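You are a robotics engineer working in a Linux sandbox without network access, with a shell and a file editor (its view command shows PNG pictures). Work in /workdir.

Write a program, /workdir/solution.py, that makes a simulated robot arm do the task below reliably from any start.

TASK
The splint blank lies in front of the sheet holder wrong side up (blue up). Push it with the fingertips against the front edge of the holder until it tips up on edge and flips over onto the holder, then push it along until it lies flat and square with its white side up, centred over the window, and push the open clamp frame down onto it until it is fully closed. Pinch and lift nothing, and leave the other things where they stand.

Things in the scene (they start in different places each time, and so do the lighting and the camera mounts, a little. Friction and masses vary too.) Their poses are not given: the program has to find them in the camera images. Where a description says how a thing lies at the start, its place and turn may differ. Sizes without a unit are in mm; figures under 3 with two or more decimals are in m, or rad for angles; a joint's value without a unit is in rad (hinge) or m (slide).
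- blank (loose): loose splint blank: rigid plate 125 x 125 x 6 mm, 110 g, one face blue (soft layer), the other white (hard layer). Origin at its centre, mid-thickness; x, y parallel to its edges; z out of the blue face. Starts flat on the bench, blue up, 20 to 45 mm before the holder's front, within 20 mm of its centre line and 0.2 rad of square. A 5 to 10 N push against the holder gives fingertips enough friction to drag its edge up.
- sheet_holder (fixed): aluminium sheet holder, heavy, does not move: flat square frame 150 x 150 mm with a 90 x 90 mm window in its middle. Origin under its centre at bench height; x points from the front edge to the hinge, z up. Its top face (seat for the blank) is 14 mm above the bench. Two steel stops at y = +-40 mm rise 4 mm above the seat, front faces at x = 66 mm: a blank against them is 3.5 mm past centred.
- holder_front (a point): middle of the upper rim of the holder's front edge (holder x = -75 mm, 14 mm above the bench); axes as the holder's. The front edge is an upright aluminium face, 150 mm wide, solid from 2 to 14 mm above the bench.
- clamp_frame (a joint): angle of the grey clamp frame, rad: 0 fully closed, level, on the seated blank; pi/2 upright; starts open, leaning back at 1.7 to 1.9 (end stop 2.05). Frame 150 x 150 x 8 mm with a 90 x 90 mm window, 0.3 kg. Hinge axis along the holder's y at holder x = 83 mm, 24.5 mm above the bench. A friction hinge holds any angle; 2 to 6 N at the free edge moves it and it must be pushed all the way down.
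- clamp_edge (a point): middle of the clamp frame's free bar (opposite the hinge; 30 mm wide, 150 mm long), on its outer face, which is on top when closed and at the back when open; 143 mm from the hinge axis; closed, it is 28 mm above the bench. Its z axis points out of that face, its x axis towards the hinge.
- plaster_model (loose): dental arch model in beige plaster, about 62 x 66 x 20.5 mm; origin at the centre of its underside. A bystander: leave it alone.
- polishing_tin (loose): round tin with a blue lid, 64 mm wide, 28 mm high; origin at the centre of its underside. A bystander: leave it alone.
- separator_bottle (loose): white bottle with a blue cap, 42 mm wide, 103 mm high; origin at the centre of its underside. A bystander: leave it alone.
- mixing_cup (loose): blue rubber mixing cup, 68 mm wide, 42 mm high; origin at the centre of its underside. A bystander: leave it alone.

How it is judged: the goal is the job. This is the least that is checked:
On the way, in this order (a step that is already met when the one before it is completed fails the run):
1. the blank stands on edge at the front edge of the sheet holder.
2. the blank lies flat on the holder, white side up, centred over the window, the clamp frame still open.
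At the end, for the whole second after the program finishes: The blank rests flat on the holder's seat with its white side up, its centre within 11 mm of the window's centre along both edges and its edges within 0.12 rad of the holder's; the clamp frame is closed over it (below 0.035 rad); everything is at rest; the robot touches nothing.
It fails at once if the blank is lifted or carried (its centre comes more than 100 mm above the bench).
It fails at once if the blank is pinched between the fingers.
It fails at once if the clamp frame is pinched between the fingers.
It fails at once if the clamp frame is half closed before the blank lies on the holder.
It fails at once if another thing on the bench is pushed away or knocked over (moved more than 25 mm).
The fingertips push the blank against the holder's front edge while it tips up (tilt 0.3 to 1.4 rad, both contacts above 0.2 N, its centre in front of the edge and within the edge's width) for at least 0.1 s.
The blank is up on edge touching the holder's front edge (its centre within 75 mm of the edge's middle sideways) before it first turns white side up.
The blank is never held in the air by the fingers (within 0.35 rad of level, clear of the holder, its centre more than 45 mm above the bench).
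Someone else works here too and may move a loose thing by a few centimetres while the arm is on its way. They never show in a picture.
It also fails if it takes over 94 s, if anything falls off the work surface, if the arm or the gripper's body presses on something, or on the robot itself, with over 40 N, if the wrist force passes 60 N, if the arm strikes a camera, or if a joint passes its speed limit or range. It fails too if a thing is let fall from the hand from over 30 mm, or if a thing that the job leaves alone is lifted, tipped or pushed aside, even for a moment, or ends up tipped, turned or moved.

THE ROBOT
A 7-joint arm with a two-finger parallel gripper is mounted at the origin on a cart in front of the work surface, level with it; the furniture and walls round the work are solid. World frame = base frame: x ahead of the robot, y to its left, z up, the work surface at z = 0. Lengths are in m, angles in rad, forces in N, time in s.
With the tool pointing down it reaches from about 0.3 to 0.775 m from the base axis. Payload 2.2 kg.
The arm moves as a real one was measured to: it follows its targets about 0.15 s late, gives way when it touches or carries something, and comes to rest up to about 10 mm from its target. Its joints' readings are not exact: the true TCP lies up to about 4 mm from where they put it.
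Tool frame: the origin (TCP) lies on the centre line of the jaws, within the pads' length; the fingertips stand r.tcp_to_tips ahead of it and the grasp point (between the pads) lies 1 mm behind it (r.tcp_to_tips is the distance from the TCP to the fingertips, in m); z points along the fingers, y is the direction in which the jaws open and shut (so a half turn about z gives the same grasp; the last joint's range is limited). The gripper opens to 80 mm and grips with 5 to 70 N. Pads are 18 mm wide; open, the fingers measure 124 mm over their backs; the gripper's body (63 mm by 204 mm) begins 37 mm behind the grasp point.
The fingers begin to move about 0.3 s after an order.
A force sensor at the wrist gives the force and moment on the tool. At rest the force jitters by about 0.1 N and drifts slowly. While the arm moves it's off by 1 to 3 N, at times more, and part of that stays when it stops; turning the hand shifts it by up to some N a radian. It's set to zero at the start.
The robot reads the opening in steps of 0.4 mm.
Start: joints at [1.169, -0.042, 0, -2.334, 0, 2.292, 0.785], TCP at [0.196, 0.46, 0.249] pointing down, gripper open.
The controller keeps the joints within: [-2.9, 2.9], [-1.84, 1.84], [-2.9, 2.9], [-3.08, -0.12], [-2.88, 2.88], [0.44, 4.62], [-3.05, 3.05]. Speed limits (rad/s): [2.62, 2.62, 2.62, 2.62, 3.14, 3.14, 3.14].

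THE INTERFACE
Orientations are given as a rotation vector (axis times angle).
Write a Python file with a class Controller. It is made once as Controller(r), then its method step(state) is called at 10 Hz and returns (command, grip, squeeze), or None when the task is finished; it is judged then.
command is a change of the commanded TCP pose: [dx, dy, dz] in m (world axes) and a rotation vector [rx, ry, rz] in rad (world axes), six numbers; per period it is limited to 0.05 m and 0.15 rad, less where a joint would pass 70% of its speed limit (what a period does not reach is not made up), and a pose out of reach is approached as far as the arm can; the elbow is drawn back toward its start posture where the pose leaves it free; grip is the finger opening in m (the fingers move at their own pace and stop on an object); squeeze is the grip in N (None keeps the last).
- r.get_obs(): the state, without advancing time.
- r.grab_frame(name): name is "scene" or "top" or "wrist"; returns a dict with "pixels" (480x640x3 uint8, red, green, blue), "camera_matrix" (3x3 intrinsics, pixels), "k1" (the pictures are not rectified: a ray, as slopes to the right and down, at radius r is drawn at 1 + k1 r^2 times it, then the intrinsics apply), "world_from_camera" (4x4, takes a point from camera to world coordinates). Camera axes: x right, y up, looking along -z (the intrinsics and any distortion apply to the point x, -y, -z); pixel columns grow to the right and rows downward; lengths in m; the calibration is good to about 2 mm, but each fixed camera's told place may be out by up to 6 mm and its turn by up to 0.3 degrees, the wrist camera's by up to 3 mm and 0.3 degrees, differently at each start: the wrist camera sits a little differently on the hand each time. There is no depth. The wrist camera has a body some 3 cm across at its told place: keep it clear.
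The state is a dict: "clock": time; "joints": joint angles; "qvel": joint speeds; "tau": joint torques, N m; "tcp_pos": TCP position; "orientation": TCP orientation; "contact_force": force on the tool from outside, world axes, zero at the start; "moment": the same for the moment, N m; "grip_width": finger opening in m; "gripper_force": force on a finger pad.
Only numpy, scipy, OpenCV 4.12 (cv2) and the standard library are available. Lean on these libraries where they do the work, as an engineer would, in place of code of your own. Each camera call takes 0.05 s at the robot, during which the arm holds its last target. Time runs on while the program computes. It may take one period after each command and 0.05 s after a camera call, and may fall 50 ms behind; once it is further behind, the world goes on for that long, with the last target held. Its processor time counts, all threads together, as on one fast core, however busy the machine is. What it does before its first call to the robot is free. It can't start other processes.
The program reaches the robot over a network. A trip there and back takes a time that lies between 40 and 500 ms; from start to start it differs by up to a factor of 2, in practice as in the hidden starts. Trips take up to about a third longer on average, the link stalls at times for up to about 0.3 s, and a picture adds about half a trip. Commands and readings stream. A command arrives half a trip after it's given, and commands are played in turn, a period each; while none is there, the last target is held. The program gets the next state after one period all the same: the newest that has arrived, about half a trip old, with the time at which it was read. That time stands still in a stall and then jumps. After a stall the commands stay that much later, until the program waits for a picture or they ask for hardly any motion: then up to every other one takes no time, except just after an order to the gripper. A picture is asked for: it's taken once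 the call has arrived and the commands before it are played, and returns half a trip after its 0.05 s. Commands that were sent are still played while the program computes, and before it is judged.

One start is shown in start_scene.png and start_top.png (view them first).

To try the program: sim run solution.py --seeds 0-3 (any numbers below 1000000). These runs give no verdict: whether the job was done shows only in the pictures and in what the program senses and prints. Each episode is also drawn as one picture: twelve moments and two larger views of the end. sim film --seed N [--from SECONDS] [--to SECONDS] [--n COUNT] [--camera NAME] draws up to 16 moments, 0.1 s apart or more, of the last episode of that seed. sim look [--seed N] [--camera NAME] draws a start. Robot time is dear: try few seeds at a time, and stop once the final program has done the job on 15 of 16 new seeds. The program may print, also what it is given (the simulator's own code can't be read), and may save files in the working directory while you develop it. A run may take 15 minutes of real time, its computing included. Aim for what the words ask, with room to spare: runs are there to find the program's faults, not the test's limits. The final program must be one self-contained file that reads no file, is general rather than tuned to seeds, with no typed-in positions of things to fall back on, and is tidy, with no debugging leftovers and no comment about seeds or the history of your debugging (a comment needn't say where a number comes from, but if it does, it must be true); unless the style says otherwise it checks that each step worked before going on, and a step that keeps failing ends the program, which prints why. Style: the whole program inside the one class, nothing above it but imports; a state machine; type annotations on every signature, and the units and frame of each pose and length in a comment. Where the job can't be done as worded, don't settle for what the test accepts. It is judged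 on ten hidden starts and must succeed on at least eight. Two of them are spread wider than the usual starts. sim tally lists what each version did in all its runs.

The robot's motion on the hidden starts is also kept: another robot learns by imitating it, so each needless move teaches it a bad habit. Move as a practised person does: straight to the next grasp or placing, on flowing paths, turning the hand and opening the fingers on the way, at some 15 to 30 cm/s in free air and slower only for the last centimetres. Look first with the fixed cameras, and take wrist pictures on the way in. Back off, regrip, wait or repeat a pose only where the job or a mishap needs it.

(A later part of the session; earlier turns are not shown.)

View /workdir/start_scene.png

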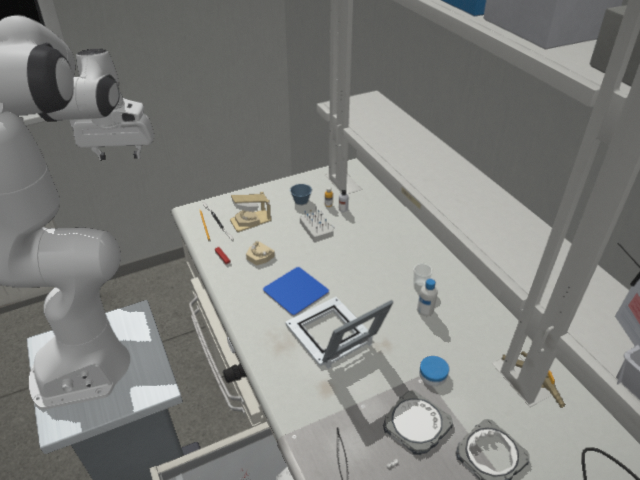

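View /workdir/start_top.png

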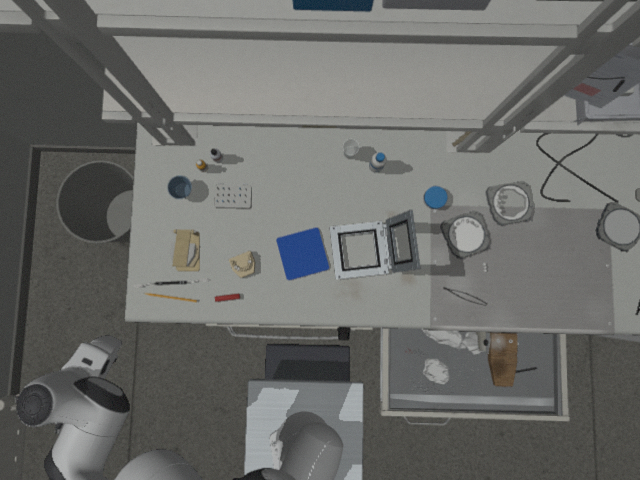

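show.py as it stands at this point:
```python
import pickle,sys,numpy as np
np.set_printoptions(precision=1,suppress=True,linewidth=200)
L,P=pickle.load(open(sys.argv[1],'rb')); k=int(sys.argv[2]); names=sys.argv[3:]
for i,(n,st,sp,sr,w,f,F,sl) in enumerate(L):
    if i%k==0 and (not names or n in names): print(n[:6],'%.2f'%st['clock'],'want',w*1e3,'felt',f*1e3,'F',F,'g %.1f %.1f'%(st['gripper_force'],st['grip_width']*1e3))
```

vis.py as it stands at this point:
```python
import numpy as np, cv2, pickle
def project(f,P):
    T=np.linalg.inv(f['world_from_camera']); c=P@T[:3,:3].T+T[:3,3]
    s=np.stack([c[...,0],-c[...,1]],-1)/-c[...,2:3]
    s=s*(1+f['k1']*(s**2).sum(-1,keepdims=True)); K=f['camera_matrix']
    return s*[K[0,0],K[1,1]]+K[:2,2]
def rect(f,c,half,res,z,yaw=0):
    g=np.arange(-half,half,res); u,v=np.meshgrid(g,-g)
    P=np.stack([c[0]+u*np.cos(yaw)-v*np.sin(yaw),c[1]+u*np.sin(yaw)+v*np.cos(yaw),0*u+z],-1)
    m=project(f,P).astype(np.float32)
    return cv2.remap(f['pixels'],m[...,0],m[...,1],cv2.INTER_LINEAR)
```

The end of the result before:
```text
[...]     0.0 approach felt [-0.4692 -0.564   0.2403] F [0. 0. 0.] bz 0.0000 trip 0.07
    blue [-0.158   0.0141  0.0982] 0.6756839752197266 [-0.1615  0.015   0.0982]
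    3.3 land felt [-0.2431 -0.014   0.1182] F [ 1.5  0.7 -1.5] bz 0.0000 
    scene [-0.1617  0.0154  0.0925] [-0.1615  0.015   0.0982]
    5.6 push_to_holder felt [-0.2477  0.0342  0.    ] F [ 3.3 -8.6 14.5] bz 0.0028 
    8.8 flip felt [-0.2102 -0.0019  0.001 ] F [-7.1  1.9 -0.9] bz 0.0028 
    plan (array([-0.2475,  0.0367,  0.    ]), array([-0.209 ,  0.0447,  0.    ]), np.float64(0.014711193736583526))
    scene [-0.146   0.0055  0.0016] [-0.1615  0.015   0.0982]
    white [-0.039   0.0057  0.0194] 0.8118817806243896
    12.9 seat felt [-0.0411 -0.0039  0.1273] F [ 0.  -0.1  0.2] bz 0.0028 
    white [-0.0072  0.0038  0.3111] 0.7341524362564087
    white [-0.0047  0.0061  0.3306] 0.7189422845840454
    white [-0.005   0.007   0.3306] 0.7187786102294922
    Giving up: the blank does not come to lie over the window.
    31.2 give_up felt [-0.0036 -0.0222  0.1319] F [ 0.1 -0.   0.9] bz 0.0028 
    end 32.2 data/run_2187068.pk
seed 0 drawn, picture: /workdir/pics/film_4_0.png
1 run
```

```bash
cd /workdir; python3 show.py data/run_2187068.pk 1 | sed -n '22,175p'; sim tally; cat > pv.py <<'E'
import pickle,sys,cv2,numpy as np
L,P=pickle.load(open(sys.argv[1],'rb'))
ims=[p[3]['pixels'][...,::-1] for p in P if p[0]=='wrist'][:6]
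if len(ims)%2: ims.append(ims[0]*0)
cv2.imwrite('z.png',np.vstack([np.hstack(ims[i:i+2]) for i in range(0,len(ims),2)]))
E
python3 pv.py data/run_2187068.pk
```

View /workdir/z.png

```text
approa 2.50 want [-292.   -83.7  177.7] felt [-314.5 -159.   201.5] F [ 0.2 -1.1 -0.3] g 0.0 0.4
approa 2.60 want [-283.5  -60.7  168.5] felt [-305.2 -134.6  195.1] F [ 1.3 -0.7 -0.1] g 0.0 0.4
approa 2.70 want [-275.1  -38.1  158.2] felt [-295.9 -111.1  188. ] F [-1.1 -0.6 -1.1] g 0.0 0.4
approa 2.80 want [-266.9  -18.1  147. ] felt [-286.8  -89.1  180.4] F [-0.4  0.8 -1.6] g 0.0 0.4
approa 2.89 want [-254.   -15.   132.7] felt [-278.6  -69.5  173. ] F [ 1.6 -0.1  0.9] g 0.0 0.4
approa 3.00 want [-245.2  -13.2  121.4] felt [-269.2  -46.6  163. ] F [ 2.5 -0.8  1.1] g 0.0 0.4
approa 3.10 want [-239.9  -12.1  113.9] felt [-260.6  -27.   151.3] F [-2.3  1.8  1.8] g 0.0 0.4
approa 3.20 want [-237.4  -11.6  110. ] felt [-249.2  -18.   133.9] F [ 1.2  0.2 -0.6] g 0.0 0.4
land 3.30 want [-240.7  -10.6  107.7] felt [-243.1  -14.   118.2] F [ 1.5  0.7 -1.5] g 0.0 0.4
land 3.78 want [-240.4  -10.5  102.2] felt [-239.5  -11.3  105.9] F [ 0.4 -0.  -0.3] g 0.0 0.4
land 3.88 want [-239.8  -10.4   93.5] felt [-239.5  -11.3  105.9] F [ 0.3  0.1 -0.1] g 0.0 0.4
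land 3.98 want [-239.1  -10.2   81.6] felt [-239.6  -11.7  105.3] F [ 0.1 -0.1  0.6] g 0.0 0.4
land 4.08 want [-238.4  -10.1   66.5] felt [-239.3  -12.9  102.4] F [0.8 0.2 0.6] g 0.0 0.4
land 4.18 want [-238.    -9.2   49.7] felt [-238.6  -14.1   95.7] F [1.4 0.5 0.7] g 0.0 0.4
land 4.28 want [-241.     5.4   41.7] felt [-237.7  -14.8   84.5] F [0.2 0.1 0.7] g 0.0 0.4
land 4.38 want [-244.    19.9   34. ] felt [-236.8  -15.8   70.6] F [-0.7 -1.4  0.4] g 0.0 0.4
land 4.48 want [-246.5   31.9   27.5] felt [-236.3  -15.7   52.8] F [ 0.1 -1.6 -2.1] g 0.0 0.4
land 4.58 want [-247.5   36.7   19.6] felt [-239.    -6.3   42.8] F [ 0.4 -0.3 -1.1] g 0.0 0.4
land 4.68 want [-247.5   36.7   12.1] felt [-242.6    8.6   37.8] F [ 2.1 -0.1  0.8] g 0.0 0.4
land 4.78 want [-247.5   36.7    7.7] felt [-244.9   21.1   32.6] F [0.7 0.4 0.2] g 0.0 0.4
land 4.88 want [-247.5   36.7    3.9] felt [-246.2   29.4   24.4] F [0.8 1.4 1.1] g 0.0 0.4
land 4.98 want [-247.5   36.7    0.1] felt [-246.6   32.7   13.6] F [0.  1.4 0.1] g 0.0 0.4
land 5.08 want [-247.5   36.7   -3.7] felt [-246.8   32.8    5.6] F [ 0.8  0.2 -1.8] g 0.0 0.4
land 5.18 want [-247.5   36.7   -6. ] felt [-247.5   33.9    3.6] F [0.5 0.5 0.2] g 0.0 0.4
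land 5.28 want [-247.5   36.7   -6. ] felt [-247.8   34.2    3. ] F [ 2.3 -5.3  8.3] g 4.2 0.4
land 5.38 want [-247.5   36.7   -6. ] felt [-247.7   34.1    2.9] F [ 2.2 -5.9 11.2] g 5.6 0.4
land 5.48 want [-247.5   36.7   -6. ] felt [-247.7   34.1    2.8] F [ 2.8 -7.2 13.1] g 6.5 0.4
push_t 5.58 want [-247.5   36.7   -8. ] felt [-247.7   34.2    0. ] F [ 3.3 -8.6 14.5] g 7.2 0.4
push_t 5.92 want [-247.4   36.7   -5.9] felt [-247.7   34.2   -0.1] F [  4.1 -11.3  17.3] g 8.7 0.4
push_t 6.02 want [-246.8   36.7   -2.8] felt [-247.7   34.2    0. ] F [  4.  -11.2  16.3] g 8.2 0.4
push_t 6.12 want [-244.3   36.7    0.6] felt [-247.7   34.3    0.1] F [ 3.6 -9.9 12.7] g 6.4 0.4
push_t 6.22 want [-238.9   37.     1. ] felt [-247.6   34.2    0.3] F [ 1.6 -4.7  6.5] g 3.2 0.4
push_t 6.32 want [-233.    38.2    1. ] felt [-247.5   34.2    0.5] F [-0.7 -0.9  1.2] g 0.6 0.4
push_t 6.41 want [-227.3   39.6    1. ] felt [-245.7   34.7    0.5] F [-0.4 -0.2 -0.1] g 0.0 0.4
push_t 6.52 want [-221.5   41.2    1. ] felt [-240.    35.5    0.6] F [ 0.9 -1.1 -0.5] g 0.0 0.4
push_t 6.61 want [-215.8   42.6    1. ] felt [-233.9   37.3    0.4] F [-0.6 -0.7  0.8] g 0.7 0.4
push_t 6.72 want [-210.4   43.7    1. ] felt [-228.    39.5    0.3] F [-0.2  0.6  1.3] g 0.4 0.4
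push_t 6.82 want [-206.    44.3    1. ] felt [-222.6   41.     0.3] F [-0.5  0.3  0.3] g 0.4 0.4
push_t 6.92 want [-202.9   44.6    1. ] felt [-217.1   42.2    0.3] F [-0.6 -1.   1.3] g 0.5 0.4
push_t 7.02 want [-200.9   44.7    1. ] felt [-212.9   43.     0.3] F [-4.2 -0.9  0.3] g 2.3 0.4
push_t 7.12 want [-200.    44.7    1. ] felt [-212.7   42.6    0.3] F [-5.6 -1.2  0.5] g 2.8 0.4
push_t 7.22 want [-201.1   44.7    1. ] felt [-212.4   42.2    0.4] F [-7.  -1.7  0.2] g 3.5 0.4
push_t 7.32 want [-203.8   44.4    1. ] felt [-212.2   41.7    0.4] F [-7.7 -1.5  0.2] g 3.8 0.4
push_t 7.42 want [-207.8   43.     1. ] felt [-212.1   41.3    0.4] F [-7.2 -1.9  0.1] g 3.6 0.4
push_t 7.52 want [-212.3   39.3    1. ] felt [-212.3   41.3    0.4] F [-5.6 -1.3  0.4] g 2.9 0.4
push_t 7.62 want [-215.6   32.7    1. ] felt [-212.6   41.2    0.4] F [-3.6 -0.9 -0. ] g 1.8 0.4
push_t 7.72 want [-216.9   24.9    1. ] felt [-213.    41.1    0.4] F [-1.3 -0.1  0. ] g 0.6 0.4
push_t 7.82 want [-216.9   16.9    1. ] felt [-213.4   40.6    0.2] F [0.1 1.7 1.1] g 0.5 0.4
push_t 7.92 want [-215.6    9.1    1. ] felt [-214.7   38.2    0.2] F [-0.   1.8  2.6] g 1.0 0.4
push_t 8.02 want [-212.3    2.5    1. ] felt [-217.2   32.6    0.1] F [1.5 2.  1.9] g 1.0 0.4
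push_t 8.12 want [-207.8   -1.2    1. ] felt [-219.    25.3    0.1] F [-0.1  1.5  2.5] g 1.0 0.4
push_t 8.22 want [-203.8   -2.5    1. ] felt [-218.8   17.7    0. ] F [-0.8  1.1  2.4] g 1.0 0.4
push_t 8.32 want [-201.1   -2.8    1. ] felt [-216.3   10.5   -0. ] F [-0.   1.3  1.8] g 0.8 0.4
push_t 8.42 want [-200.    -2.9    1. ] felt [-212.7    4.2   -0. ] F [-0.8  0.4  1.4] g 0.7 0.4
push_t 8.52 want [-200.    -2.9    1. ] felt [-210.5    0.5    0.4] F [-5.4  0.8 -0.5] g 2.5 0.4
push_t 8.62 want [-200.    -2.9    1. ] felt [-210.3   -1.3    0.6] F [-5.9  1.9 -0.7] g 3.4 0.4
push_t 8.72 want [-200.    -2.9    1. ] felt [-210.3   -1.8    0.8] F [-7.   2.1 -0.2] g 3.6 0.4
flip 8.82 want [-200.1   -2.9    2.4] felt [-210.2   -1.9    1. ] F [-7.1  1.9 -0.9] g 3.6 0.4
flip 9.07 want [-200.4   -2.9    5.3] felt [-210.3   -2.1    1. ] F [-6.9  2.2 -0.4] g 3.5 0.4
flip 9.18 want [-200.6   -2.9    9.6] felt [-210.3   -2.     1.1] F [-6.5  1.6 -0.4] g 3.4 0.4
flip 9.28 want [-200.3   -2.9   15.5] felt [-210.3   -1.9    1.8] F [-6.2  0.5 -0.3] g 3.1 0.4
flip 9.38 want [-199.2   -2.9   22.8] felt [-210.3   -1.9    3.6] F [-5.6  0.7 -0.7] g 2.8 0.4
flip 9.45 want [-197.5   -2.9   30.4] felt [-210.3   -2.     6.6] F [-5.4  1.  -0.3] g 2.7 0.4
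flip 9.57 want [-195.2   -2.9   37.9] felt [-209.7   -1.8   14.4] F [-5.1  0.1 -0.5] g 2.6 0.4
flip 9.68 want [-192.5   -2.9   45.2] felt [-208.8   -1.8   21.6] F [-4.6  0.1  1. ] g 2.6 0.4
flip 9.78 want [-189.3   -2.9   52.3] felt [-207.5   -1.7   29. ] F [-5.  -0.5  0.3] g 2.5 0.4
flip 9.88 want [-185.6   -2.9   59.2] felt [-205.5   -1.6   36.6] F [-5.6 -1.3  0.9] g 2.7 0.4
flip 9.97 want [-181.5   -2.9   65.8] felt [-203.    -1.6   44.4] F [-5.7 -2.3  1.1] g 2.8 0.4
flip 10.07 want [-176.9   -2.9   72.1] felt [-199.9   -1.5   52.2] F [-6.2 -1.1  1.7] g 2.7 0.4
flip 10.18 want [-171.9   -2.9   78.1] felt [-196.4   -1.4   59.8] F [-6.1 -1.2  2.4] g 2.7 0.4
flip 10.28 want [-166.5   -2.9   83.7] felt [-192.3   -1.3   67. ] F [-4.6 -1.5  2.8] g 2.7 0.4
flip 10.38 want [-160.8   -2.9   89. ] felt [-187.7   -1.2   73.9] F [-4.7 -0.6  2.8] g 2.7 0.4
flip 10.47 want [-154.7   -2.9   93.9] felt [-182.7   -1.2   80.4] F [-5.1 -0.1  4. ] g 2.6 0.4
flip 10.57 want [-148.3   -2.9   98.4] felt [-177.6   -1.1   86.1] F [-4.2 -0.6  4.1] g 2.4 0.4
flip 10.67 want [-141.8   -2.9  102.6] felt [-171.7   -1.    92. ] F [-4.   0.4  5.5] g 2.3 0.4
flip 10.78 want [-135.    -2.9  106.5] felt [-164.7   -0.9   97.8] F [-3.2 -1.1  5.2] g 2.1 0.4
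flip 10.88 want [-128.    -2.9  109.9] felt [-157.6   -1.   102.4] F [-2.9 -0.4  4.8] g 2.3 0.4
flip 10.97 want [-120.8   -2.9  112.8] felt [-150.4   -0.8  106.8] F [-1.8  0.3  3.9] g 1.5 0.4
flip 11.07 want [-113.3   -2.9  115.2] felt [-143.    -0.7  110.6] F [-2.2  0.   3.1] g 1.5 0.4
flip 11.18 want [-105.8   -2.9  117.2] felt [-135.1   -0.8  113.5] F [-1.3 -1.   2.4] g 1.1 0.4
flip 11.28 want [-98.1  -2.9 118.6] felt [-127.    -0.8  115.7] F [-0.7 -0.3  2.8] g 0.8 0.4
flip 11.38 want [-90.4  -2.9 119.5] felt [-118.4   -1.7  116.2] F [0.9 0.1 0.1] g 0.1 0.4
flip 11.47 want [-82.6  -2.9 119.9] felt [-110.    -2.4  115.9] F [ 0.3  0.3 -1.9] g 0.0 0.4
flip 11.57 want [-74.9  -2.9 120.9] felt [-102.2   -2.5  116.9] F [0.2 0.1 0.1] g 0.0 0.4
flip 11.68 want [-67.1  -2.9 121.5] felt [-94.6  -2.9 118.3] F [1.  0.1 0.8] g 0.0 0.4
flip 11.78 want [-59.3  -2.9 121.6] felt [-86.7  -3.6 119.1] F [0.8 0.  0.7] g 0.0 0.4
flip 11.88 want [-51.9  -2.9 121.2] felt [-78.9  -3.7 119.6] F [ 1.2 -0.6 -0.3] g 0.0 0.4
flip 11.97 want [-46.5  -2.9 123.3] felt [-71.   -3.7 120. ] F [ 0.8  0.7 -0.4] g 0.0 0.4
flip 12.07 want [-42.6  -2.9 125.2] felt [-63.2  -3.8 120.3] F [-0.4  0.3 -0.2] g 0.0 0.4
flip 12.18 want [-40.1  -2.9 126.5] felt [-55.6  -4.  120.4] F [ 0.4  0.2 -0.6] g 0.0 0.4
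flip 12.28 want [-38.8  -2.9 127.2] felt [-49.4  -3.7 121.2] F [-0.2 -0.3 -0.5] g 0.0 0.4
flip 12.38 want [-38.8  -2.9 127.2] felt [-45.2  -2.7 123.3] F [ 0.1 -0.1 -0.6] g 0.0 0.4
flip 12.47 want [-38.8  -2.9 127.2] felt [-42.7  -2.9 125.5] F [-0.  -0.7  0.6] g 0.0 0.4
flip 12.57 want [-38.8  -2.9 127.2] felt [-41.4  -3.4 127.1] F [-0.1  0.1  0.3] g 0.0 0.4
flip 12.68 want [-38.8  -2.9 127.2] felt [-41.1  -3.6 127.5] F [0.1 0.  0. ] g 0.0 0.4
flip 12.78 want [-38.8  -2.9 127.2] felt [-41.2  -3.8 127.4] F [-0.  -0.2 -0.1] g 0.0 0.4
seat 12.87 want [-39.3  -3.7 125. ] felt [-41.1  -3.9 127.3] F [ 0.  -0.1  0.2] g 0.0 0.4
seat 13.23 want [-40.5  -5.6 119.8] felt [-41.1  -3.9 127.3] F [-0.1  0.   0.1] g 0.0 0.4
seat 13.33 want [-42.3  -8.6 111.4] felt [-41.1  -4.  127.2] F [-0.1  0.1  0.3] g 0.0 0.4
seat 13.43 want [-44.6 -12.2  99.6] felt [-41.   -5.6 125.6] F [-0.3 -0.4  1.2] g 0.0 0.4
seat 13.53 want [-47.  -16.1  84.4] felt [-41.1  -9.  121.6] F [-0.7 -0.5  0.2] g 0.0 0.4
seat 13.63 want [-48.7 -18.8  67.4] felt [-42.5 -11.9 113.6] F [ 0.1 -0.7  0.4] g 0.0 0.4
seat 13.73 want [-49.  -19.3  52.5] felt [-44.9 -15.8 101.1] F [-0.1 -0.9  1. ] g 0.0 0.4
seat 13.83 want [-49.  -19.3  41. ] felt [-47.6 -20.1  85.6] F [ 1.3 -1.2  0.5] g 0.0 0.4
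seat 13.93 want [-49.  -19.3  32.8] felt [-49.6 -23.7  68.8] F [ 0.6 -1.4  0.3] g 0.0 0.4
seat 14.03 want [-49.  -19.3  28. ] felt [-50.1 -25.6  52.9] F [-0.2 -1.1  0.3] g 0.0 0.4
seat 14.13 want [-49.  -19.3  24.1] felt [-49.7 -26.5  40. ] F [-0.1 -0.8 -0.6] g 0.0 0.4
seat 14.23 want [-49.  -19.3  20.2] felt [-49.7 -25.5  31.6] F [ 0.2 -0.6 -0.6] g 0.0 0.4
seat 14.33 want [-49.  -19.3  16.4] felt [-49.9 -23.2  26.8] F [-0.1  0.1  0.4] g 0.0 0.4
seat 14.43 want [-49.  -19.3  14. ] felt [-50.1 -21.8  23.4] F [ 0.2 -0.  -0.6] g 0.0 0.4
seat 14.53 want [-49.  -19.3  14. ] felt [-50.1 -21.6  20.1] F [-0.3  0.3  0.7] g 0.0 0.4
seat 14.63 want [-49.  -19.3  14. ] felt [-50.3 -21.   19.4] F [ 0.6 -1.6  5.5] g 2.6 0.4
seat 14.73 want [-49.  -19.3  14. ] felt [-50.3 -20.9  19.4] F [ 0.3 -2.2  6.9] g 3.3 0.4
seat 14.83 want [-48.5 -19.4  13.7] felt [-50.3 -20.9  19.4] F [ 0.4 -2.6  6.8] g 3.3 0.4
seat 14.93 want [-47.  -19.6  13.4] felt [-50.3 -20.9  19.4] F [ 0.4 -2.3  6.8] g 3.3 0.4
seat 15.03 want [-44.5 -19.9  13.2] felt [-50.3 -20.9  19.4] F [ 0.4 -2.3  6.9] g 3.3 0.4
seat 15.13 want [-41.3 -20.2  13. ] felt [-50.3 -20.9  19.4] F [ 0.2 -2.4  6.9] g 3.4 0.4
seat 15.23 want [-37.1 -20.7  12.8] felt [-50.  -20.7  19.4] F [-1.1 -1.5  6.7] g 3.4 0.4
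seat 15.32 want [-32.4 -21.3  12.7] felt [-49.2 -20.1  19.3] F [-2.3 -2.2  9.1] g 4.7 0.4
seat 15.43 want [-27.7 -21.9  12.6] felt [-46.7 -19.4  19.3] F [-2.9 -0.3  8.8] g 4.4 0.4
seat 15.53 want [-23.  -22.4  12.5] felt [-42.6 -19.5  19.3] F [-2.2 -0.1  7.4] g 3.7 0.4
seat 15.63 want [-18.3 -23.   12.5] felt [-37.  -20.2  19.4] F [-2.   0.8  7.2] g 3.5 0.4
seat 15.73 want [-13.6 -23.6  12.4] felt [-31.4 -20.9  19.3] F [-2.5  1.1  7.4] g 3.5 0.4
seat 15.83 want [ -9.4 -24.1  12.4] felt [-26.6 -21.6  19.3] F [-2.6  0.7  7.2] g 3.5 0.4
seat 15.93 want [ -6.1 -24.4  12.4] felt [-22.2 -22.2  19.3] F [-2.3  0.6  6.9] g 3.5 0.4
seat 16.03 want [ -3.7 -24.7  12.4] felt [-17.8 -22.7  19.3] F [-2.   0.9  7.5] g 3.5 0.4
seat 16.13 want [ -2.2 -24.9  12.4] felt [-13.5 -23.3  19.3] F [-2.   0.6  6.7] g 3.5 0.4
seat 16.23 want [ -1.5 -25.   12.4] felt [ -9.8 -23.7  19.3] F [-1.9  0.5  6.6] g 3.4 0.4
seat 16.33 want [ -1.5 -25.   12.4] felt [ -7.2 -24.1  19.3] F [-2.3  0.5  7.1] g 3.4 0.4
seat 16.40 want [ -1.5 -25.   12.4] felt [ -6.9 -24.2  19.3] F [-2.7  0.2  7.1] g 3.5 0.4
seat 16.53 want [ -1.5 -25.   12.4] felt [ -6.9 -24.2  19.3] F [-3.   0.4  7. ] g 3.3 0.4
seat 16.63 want [ -1.5 -25.   15. ] felt [ -6.9 -24.2  19.3] F [-3.   0.7  6.9] g 3.3 0.4
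seat 16.73 want [ -1.5 -25.   21.2] felt [ -6.8 -24.2  19.3] F [-3.3  0.6  7.1] g 3.3 0.4
seat 16.83 want [ -1.5 -25.   31.1] felt [ -6.8 -24.2  19.4] F [-3.2  0.7  5.7] g 2.8 0.4
seat 16.93 want [ -1.4 -25.   44.7] felt [ -6.8 -24.1  19.5] F [-2.2  0.8  2.7] g 1.2 0.4
seat 17.03 want [ -1.2 -25.   62. ] felt [ -5.6 -24.2  20. ] F [ 0.2 -0.3  0.3] g 0.0 0.4
seat 17.13 want [ -1.  -25.   81.2] felt [ -3.5 -24.5  24.4] F [-0.1 -0.5  0.2] g 0.0 0.4
seat 17.23 want [ -0.8 -25.  100.4] felt [ -2.7 -23.   36.3] F [ 0.9  0.5 -0.9] g 0.0 0.4
seat 17.33 want [ -0.5 -25.  117.7] felt [ -3.1 -20.8  54.3] F [ 0.1  0.2 -0.9] g 0.0 0.4
seat 17.43 want [ -0.3 -25.  131.3] felt [ -3.4 -19.6  75. ] F [ 0.6 -0.3 -1.6] g 0.0 0.4
seat 17.53 want [ -0.1 -25.  141.2] felt [ -3.7 -19.8  95.9] F [-1.4  0.6 -2.1] g 0.0 0.4
seat 17.63 want [ -0.  -25.  147.4] felt [ -3.7 -20.8 114.9] F [-1.6  0.1 -0.3] g 0.0 0.4
seat 17.73 want [  0. -25. 150.] felt [ -3.5 -22.2 130.5] F [-0.3 -0.9  0.6] g 0.0 0.4
seat 17.83 want [ -0.8 -24.8 147.6] felt [ -3.3 -23.5 141.7] F [-0.4  0.6  0.4] g 0.0 0.4
seat 18.17 want [ -2.6 -24.4 142. ] felt [ -3.1 -25.6 151.4] F [-0.   0.5 -0.6] g 0.0 0.4
seat 18.27 want [ -5.3 -23.8 133. ] felt [ -3.1 -26.1 150.8] F [ 0.1  0.5 -0.6] g 0.0 0.4
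seat 18.37 want [ -8.7 -23.1 120.6] felt [ -3.1 -27.4 149.5] F [0.5 0.6 0.7] g 0.0 0.4
seat 18.47 want [-12.5 -22.2 104.7] felt [ -3.7 -29.  145.5] F [ 0.4  0.3 -0.4] g 0.0 0.4
seat 18.57 want [-15.6 -21.5  87.2] felt [ -6.1 -28.5 136.8] F [-0.1 -0.5  1.2] g 0.0 0.4
seat 18.67 want [-17.1 -21.2  69.6] felt [ -9.4 -28.  123.2] F [ 0.9  0.6 -0.7] g 0.0 0.4
seat 18.77 want [-17.2 -21.2  54. ] felt [-13.2 -28.1 106.6] F [0.9 0.2 0.7] g 0.0 0.4
seat 18.87 want [-17.2 -21.2  42. ] felt [-16.6 -28.6  88.7] F [-1.7 -0.6 -1.3] g 0.0 0.4
seat 18.97 want [-17.2 -21.2  33.4] felt [-18.4 -29.6  70.7] F [-0.6 -0.2 -1.7] g 0.0 0.4
seat 19.07 want [-17.2 -21.2  28.3] felt [-18.6 -30.1  54.5] F [ 1.  -1.3 -1.4] g 0.0 0.4
version 1, grab.py: 1 runs, on seeds 0; peak wrist force 0 N, highest fall 0 mm, largest shift of a thing to be left alone 0 mm
version 2, exp1.py: 1 runs, on seeds 0; peak wrist force 13 N, highest fall 15 mm, largest shift of a thing to be left alone 0 mm
version 3, dev.py: 1 runs, on seeds 0; peak wrist force 48 N, highest fall 0 mm, largest shift of a thing to be left alone 0 mm
version 4, dev.py: 1 runs, on seeds 0; peak wrist force 21 N, highest fall 14 mm, largest shift of a thing to be left alone 0 mm
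The program as it stands hasn't run.
```

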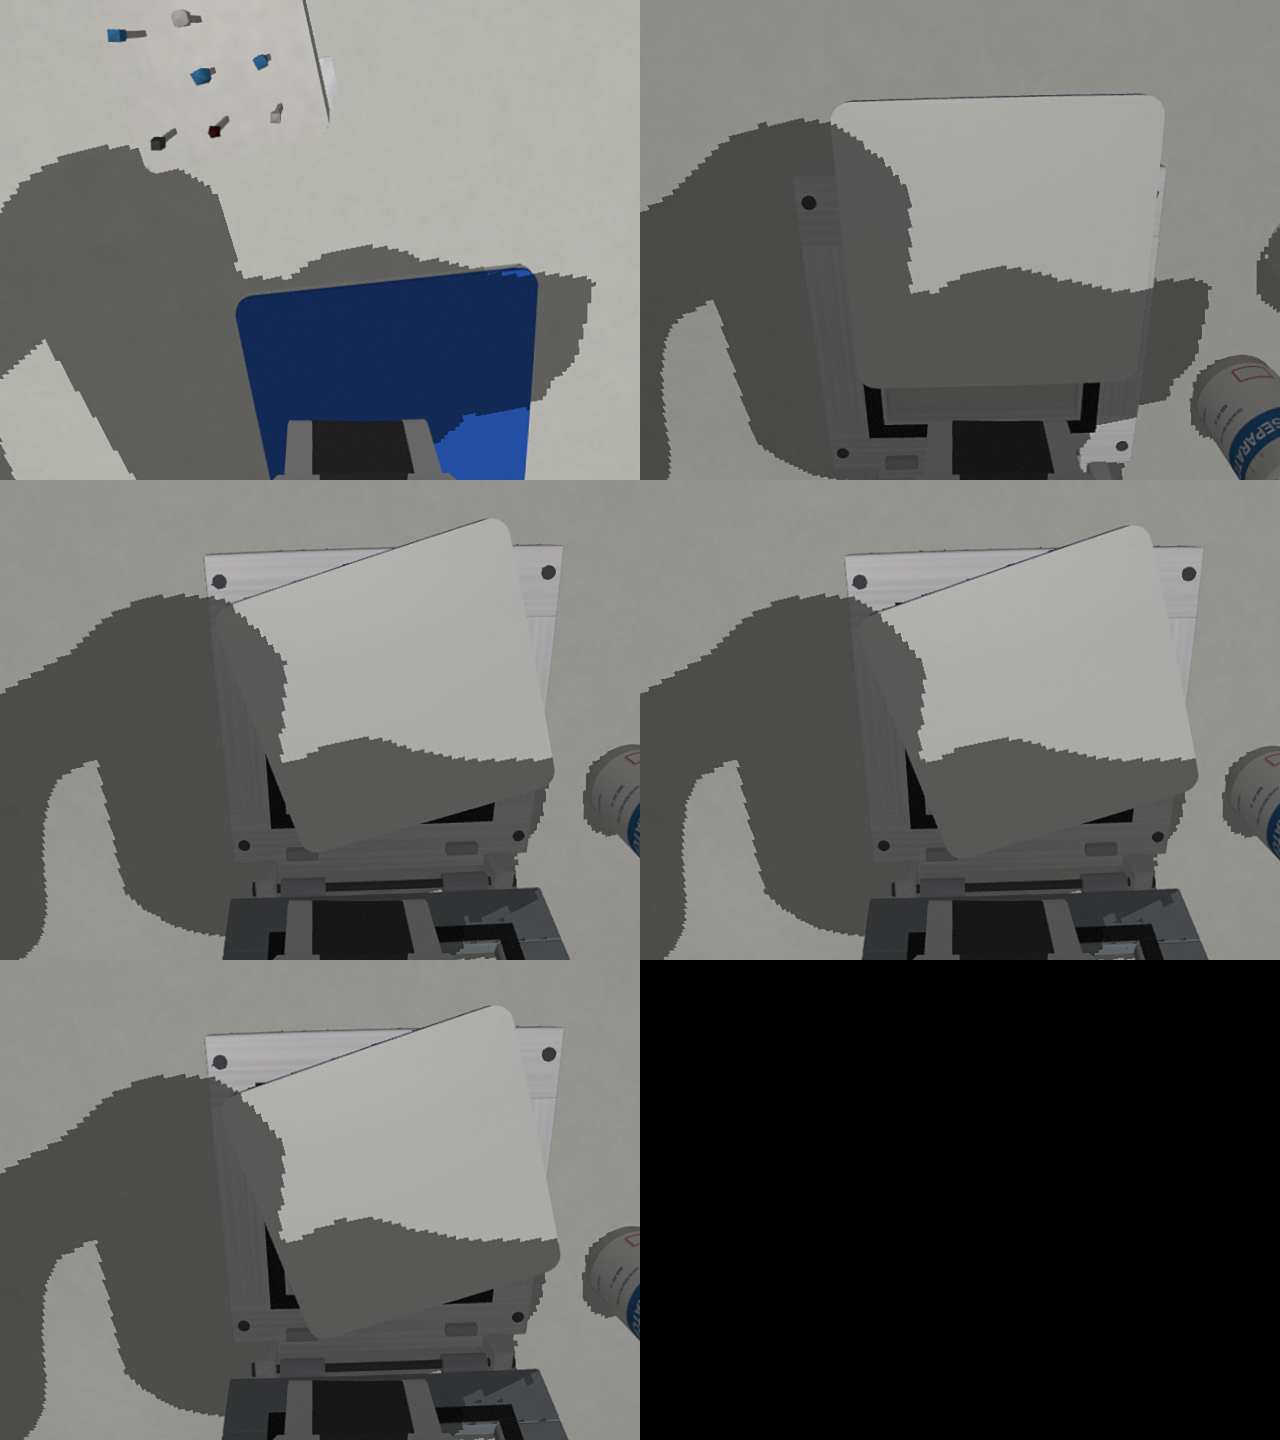

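```bash
cd /workdir; sim film --seed 0 --from 14.6 --to 17.3 --n 12 --camera wrist; sim film --seed 0 --from 11.0 --to 12.6 --n 16 --camera scene; python3 show.py data/run_2187068.pk 2 | sed -n '92,106p'
```

```text
picture: /workdir/pics/part_0_0.png
picture: /workdir/pics/part_1_0.png
seat 19.87 want [-16.8 -21.3  13.5] felt [-18.7 -22.8  19.4] F [ 0.2 -1.4  6.2] g 3.1 0.4
seat 20.07 want [-12.9 -22.2  12.8] felt [-18.7 -22.8  19.4] F [-0.  -1.3  6. ] g 3.2 0.4
seat 20.27 want [ -6.1 -23.9  12.4] felt [-18.6 -22.7  19.3] F [-1.  -2.1  8.3] g 4.3 0.4
seat 20.46 want [ -2.1 -24.9  12.4] felt [-16.5 -21.8  19.2] F [-3.1  0.   8.6] g 4.6 0.4
seat 20.67 want [ -1.5 -25.   12.4] felt [-13.8 -22.2  19.3] F [-7.2  2.5  5.8] g 3.2 0.4
seat 20.87 want [ -1.5 -25.   12.4] felt [-12.2 -22.6  19.4] F [-6.7  2.2  5.8] g 3.2 0.4
seat 21.07 want [ -1.5 -25.   15. ] felt [-11.5 -22.8  19.4] F [-6.6  2.2  5.9] g 3.1 0.4
seat 21.27 want [ -1.5 -25.   31.1] felt [-11.4 -22.8  19.4] F [-5.5  2.   4.8] g 2.6 0.4
seat 21.46 want [ -1.2 -25.   62. ] felt [ -7.2 -23.7  20.2] F [-0.  -0.2 -1.4] g 0.0 0.4
seat 21.67 want [ -0.8 -25.  100.4] felt [ -2.8 -22.4  39. ] F [-1.1  0.1 -1.8] g 0.0 0.4
seat 21.87 want [ -0.3 -25.  131.3] felt [ -3.2 -19.5  78.5] F [-0.6  1.4  1.3] g 0.0 0.4
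seat 22.07 want [ -0.  -25.  147.4] felt [ -3.4 -21.1 117.8] F [0.2 1.2 1.4] g 0.0 0.4
seat 22.27 want [ -0.7 -24.7 147.6] felt [ -3.5 -23.8 143.1] F [ 0.2 -0.1  0.9] g 0.0 0.4
seat 22.63 want [ -4.6 -23.1 132.9] felt [ -3.5 -25.8 151.1] F [ 0.6 -0.3 -0.7] g 0.0 0.4
seat 22.83 want [-10.7 -20.6 104.5] felt [ -3.5 -27.7 146.2] F [-0.3  0.4 -0.1] g 0.0 0.4
```

View /workdir/pics/part_0_0.png

View /workdir/pics/part_1_0.png

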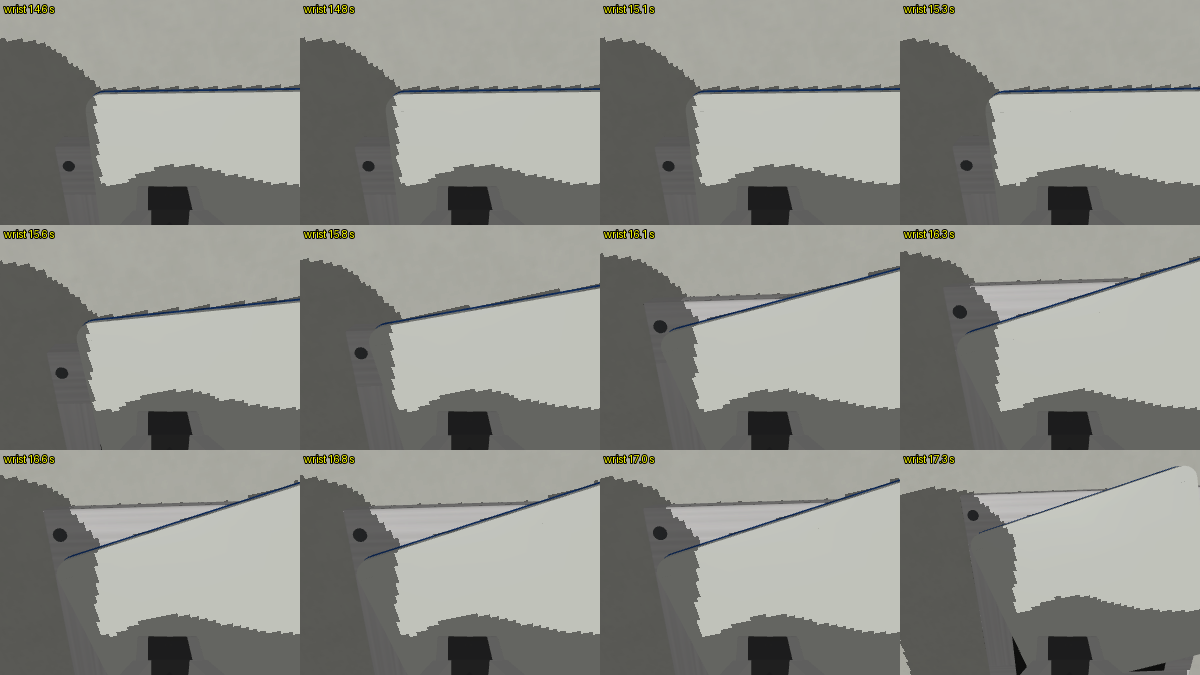

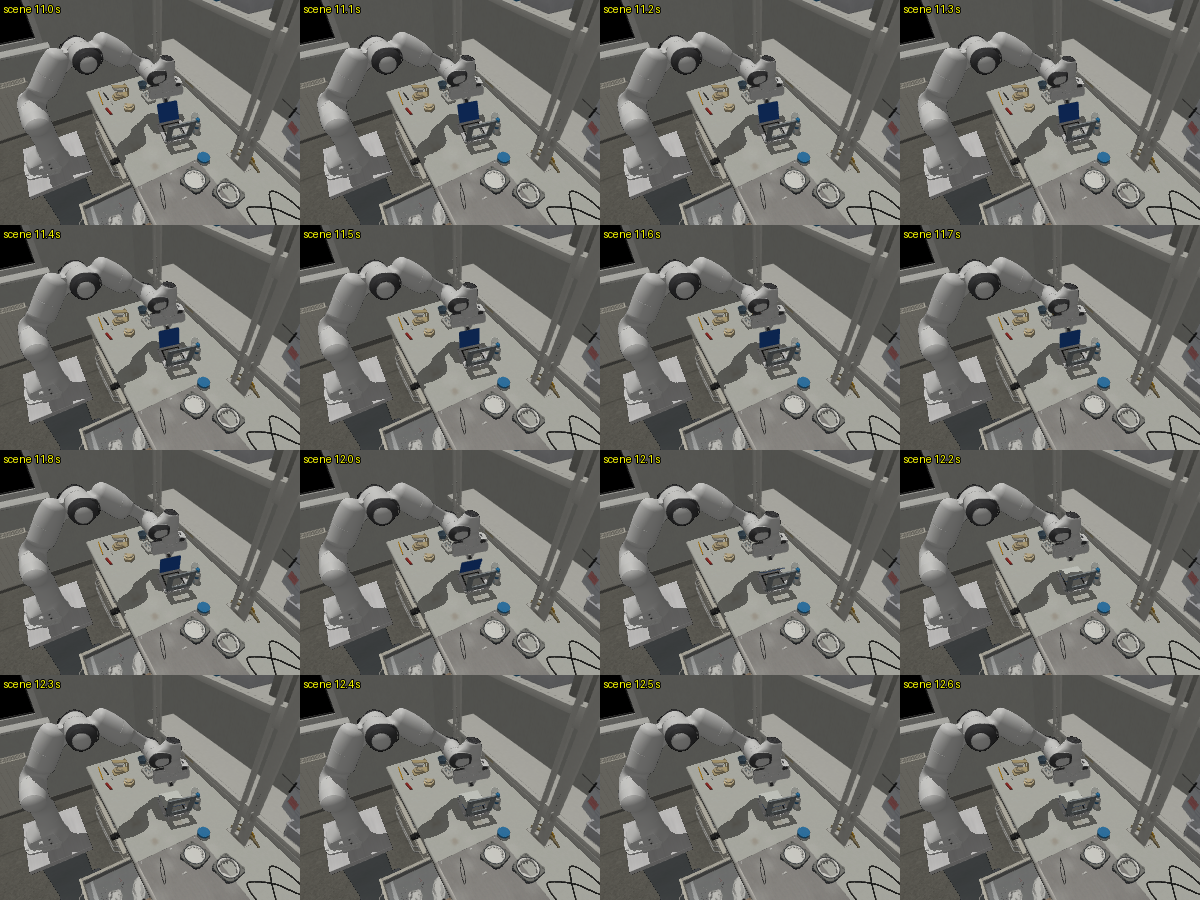

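```bash
cd /workdir; cat > t4.py <<'E'
from vis import *
L,P=pickle.load(open('data/run_2187068.pk','rb'))
W=[p for p in P if p[0]=='wrist']
out=[]
for p in W[1:3]:
    h=p[4]; a=rect(p[3],h[:2],0.09,0.00025,0.014+p[5],h[2]); out.append(np.clip(a[...,::-1]*1.4,0,255).astype(np.uint8))
cv2.imwrite('z.png',np.hstack(out))
E
python3 t4.py
```

View /workdir/z.png

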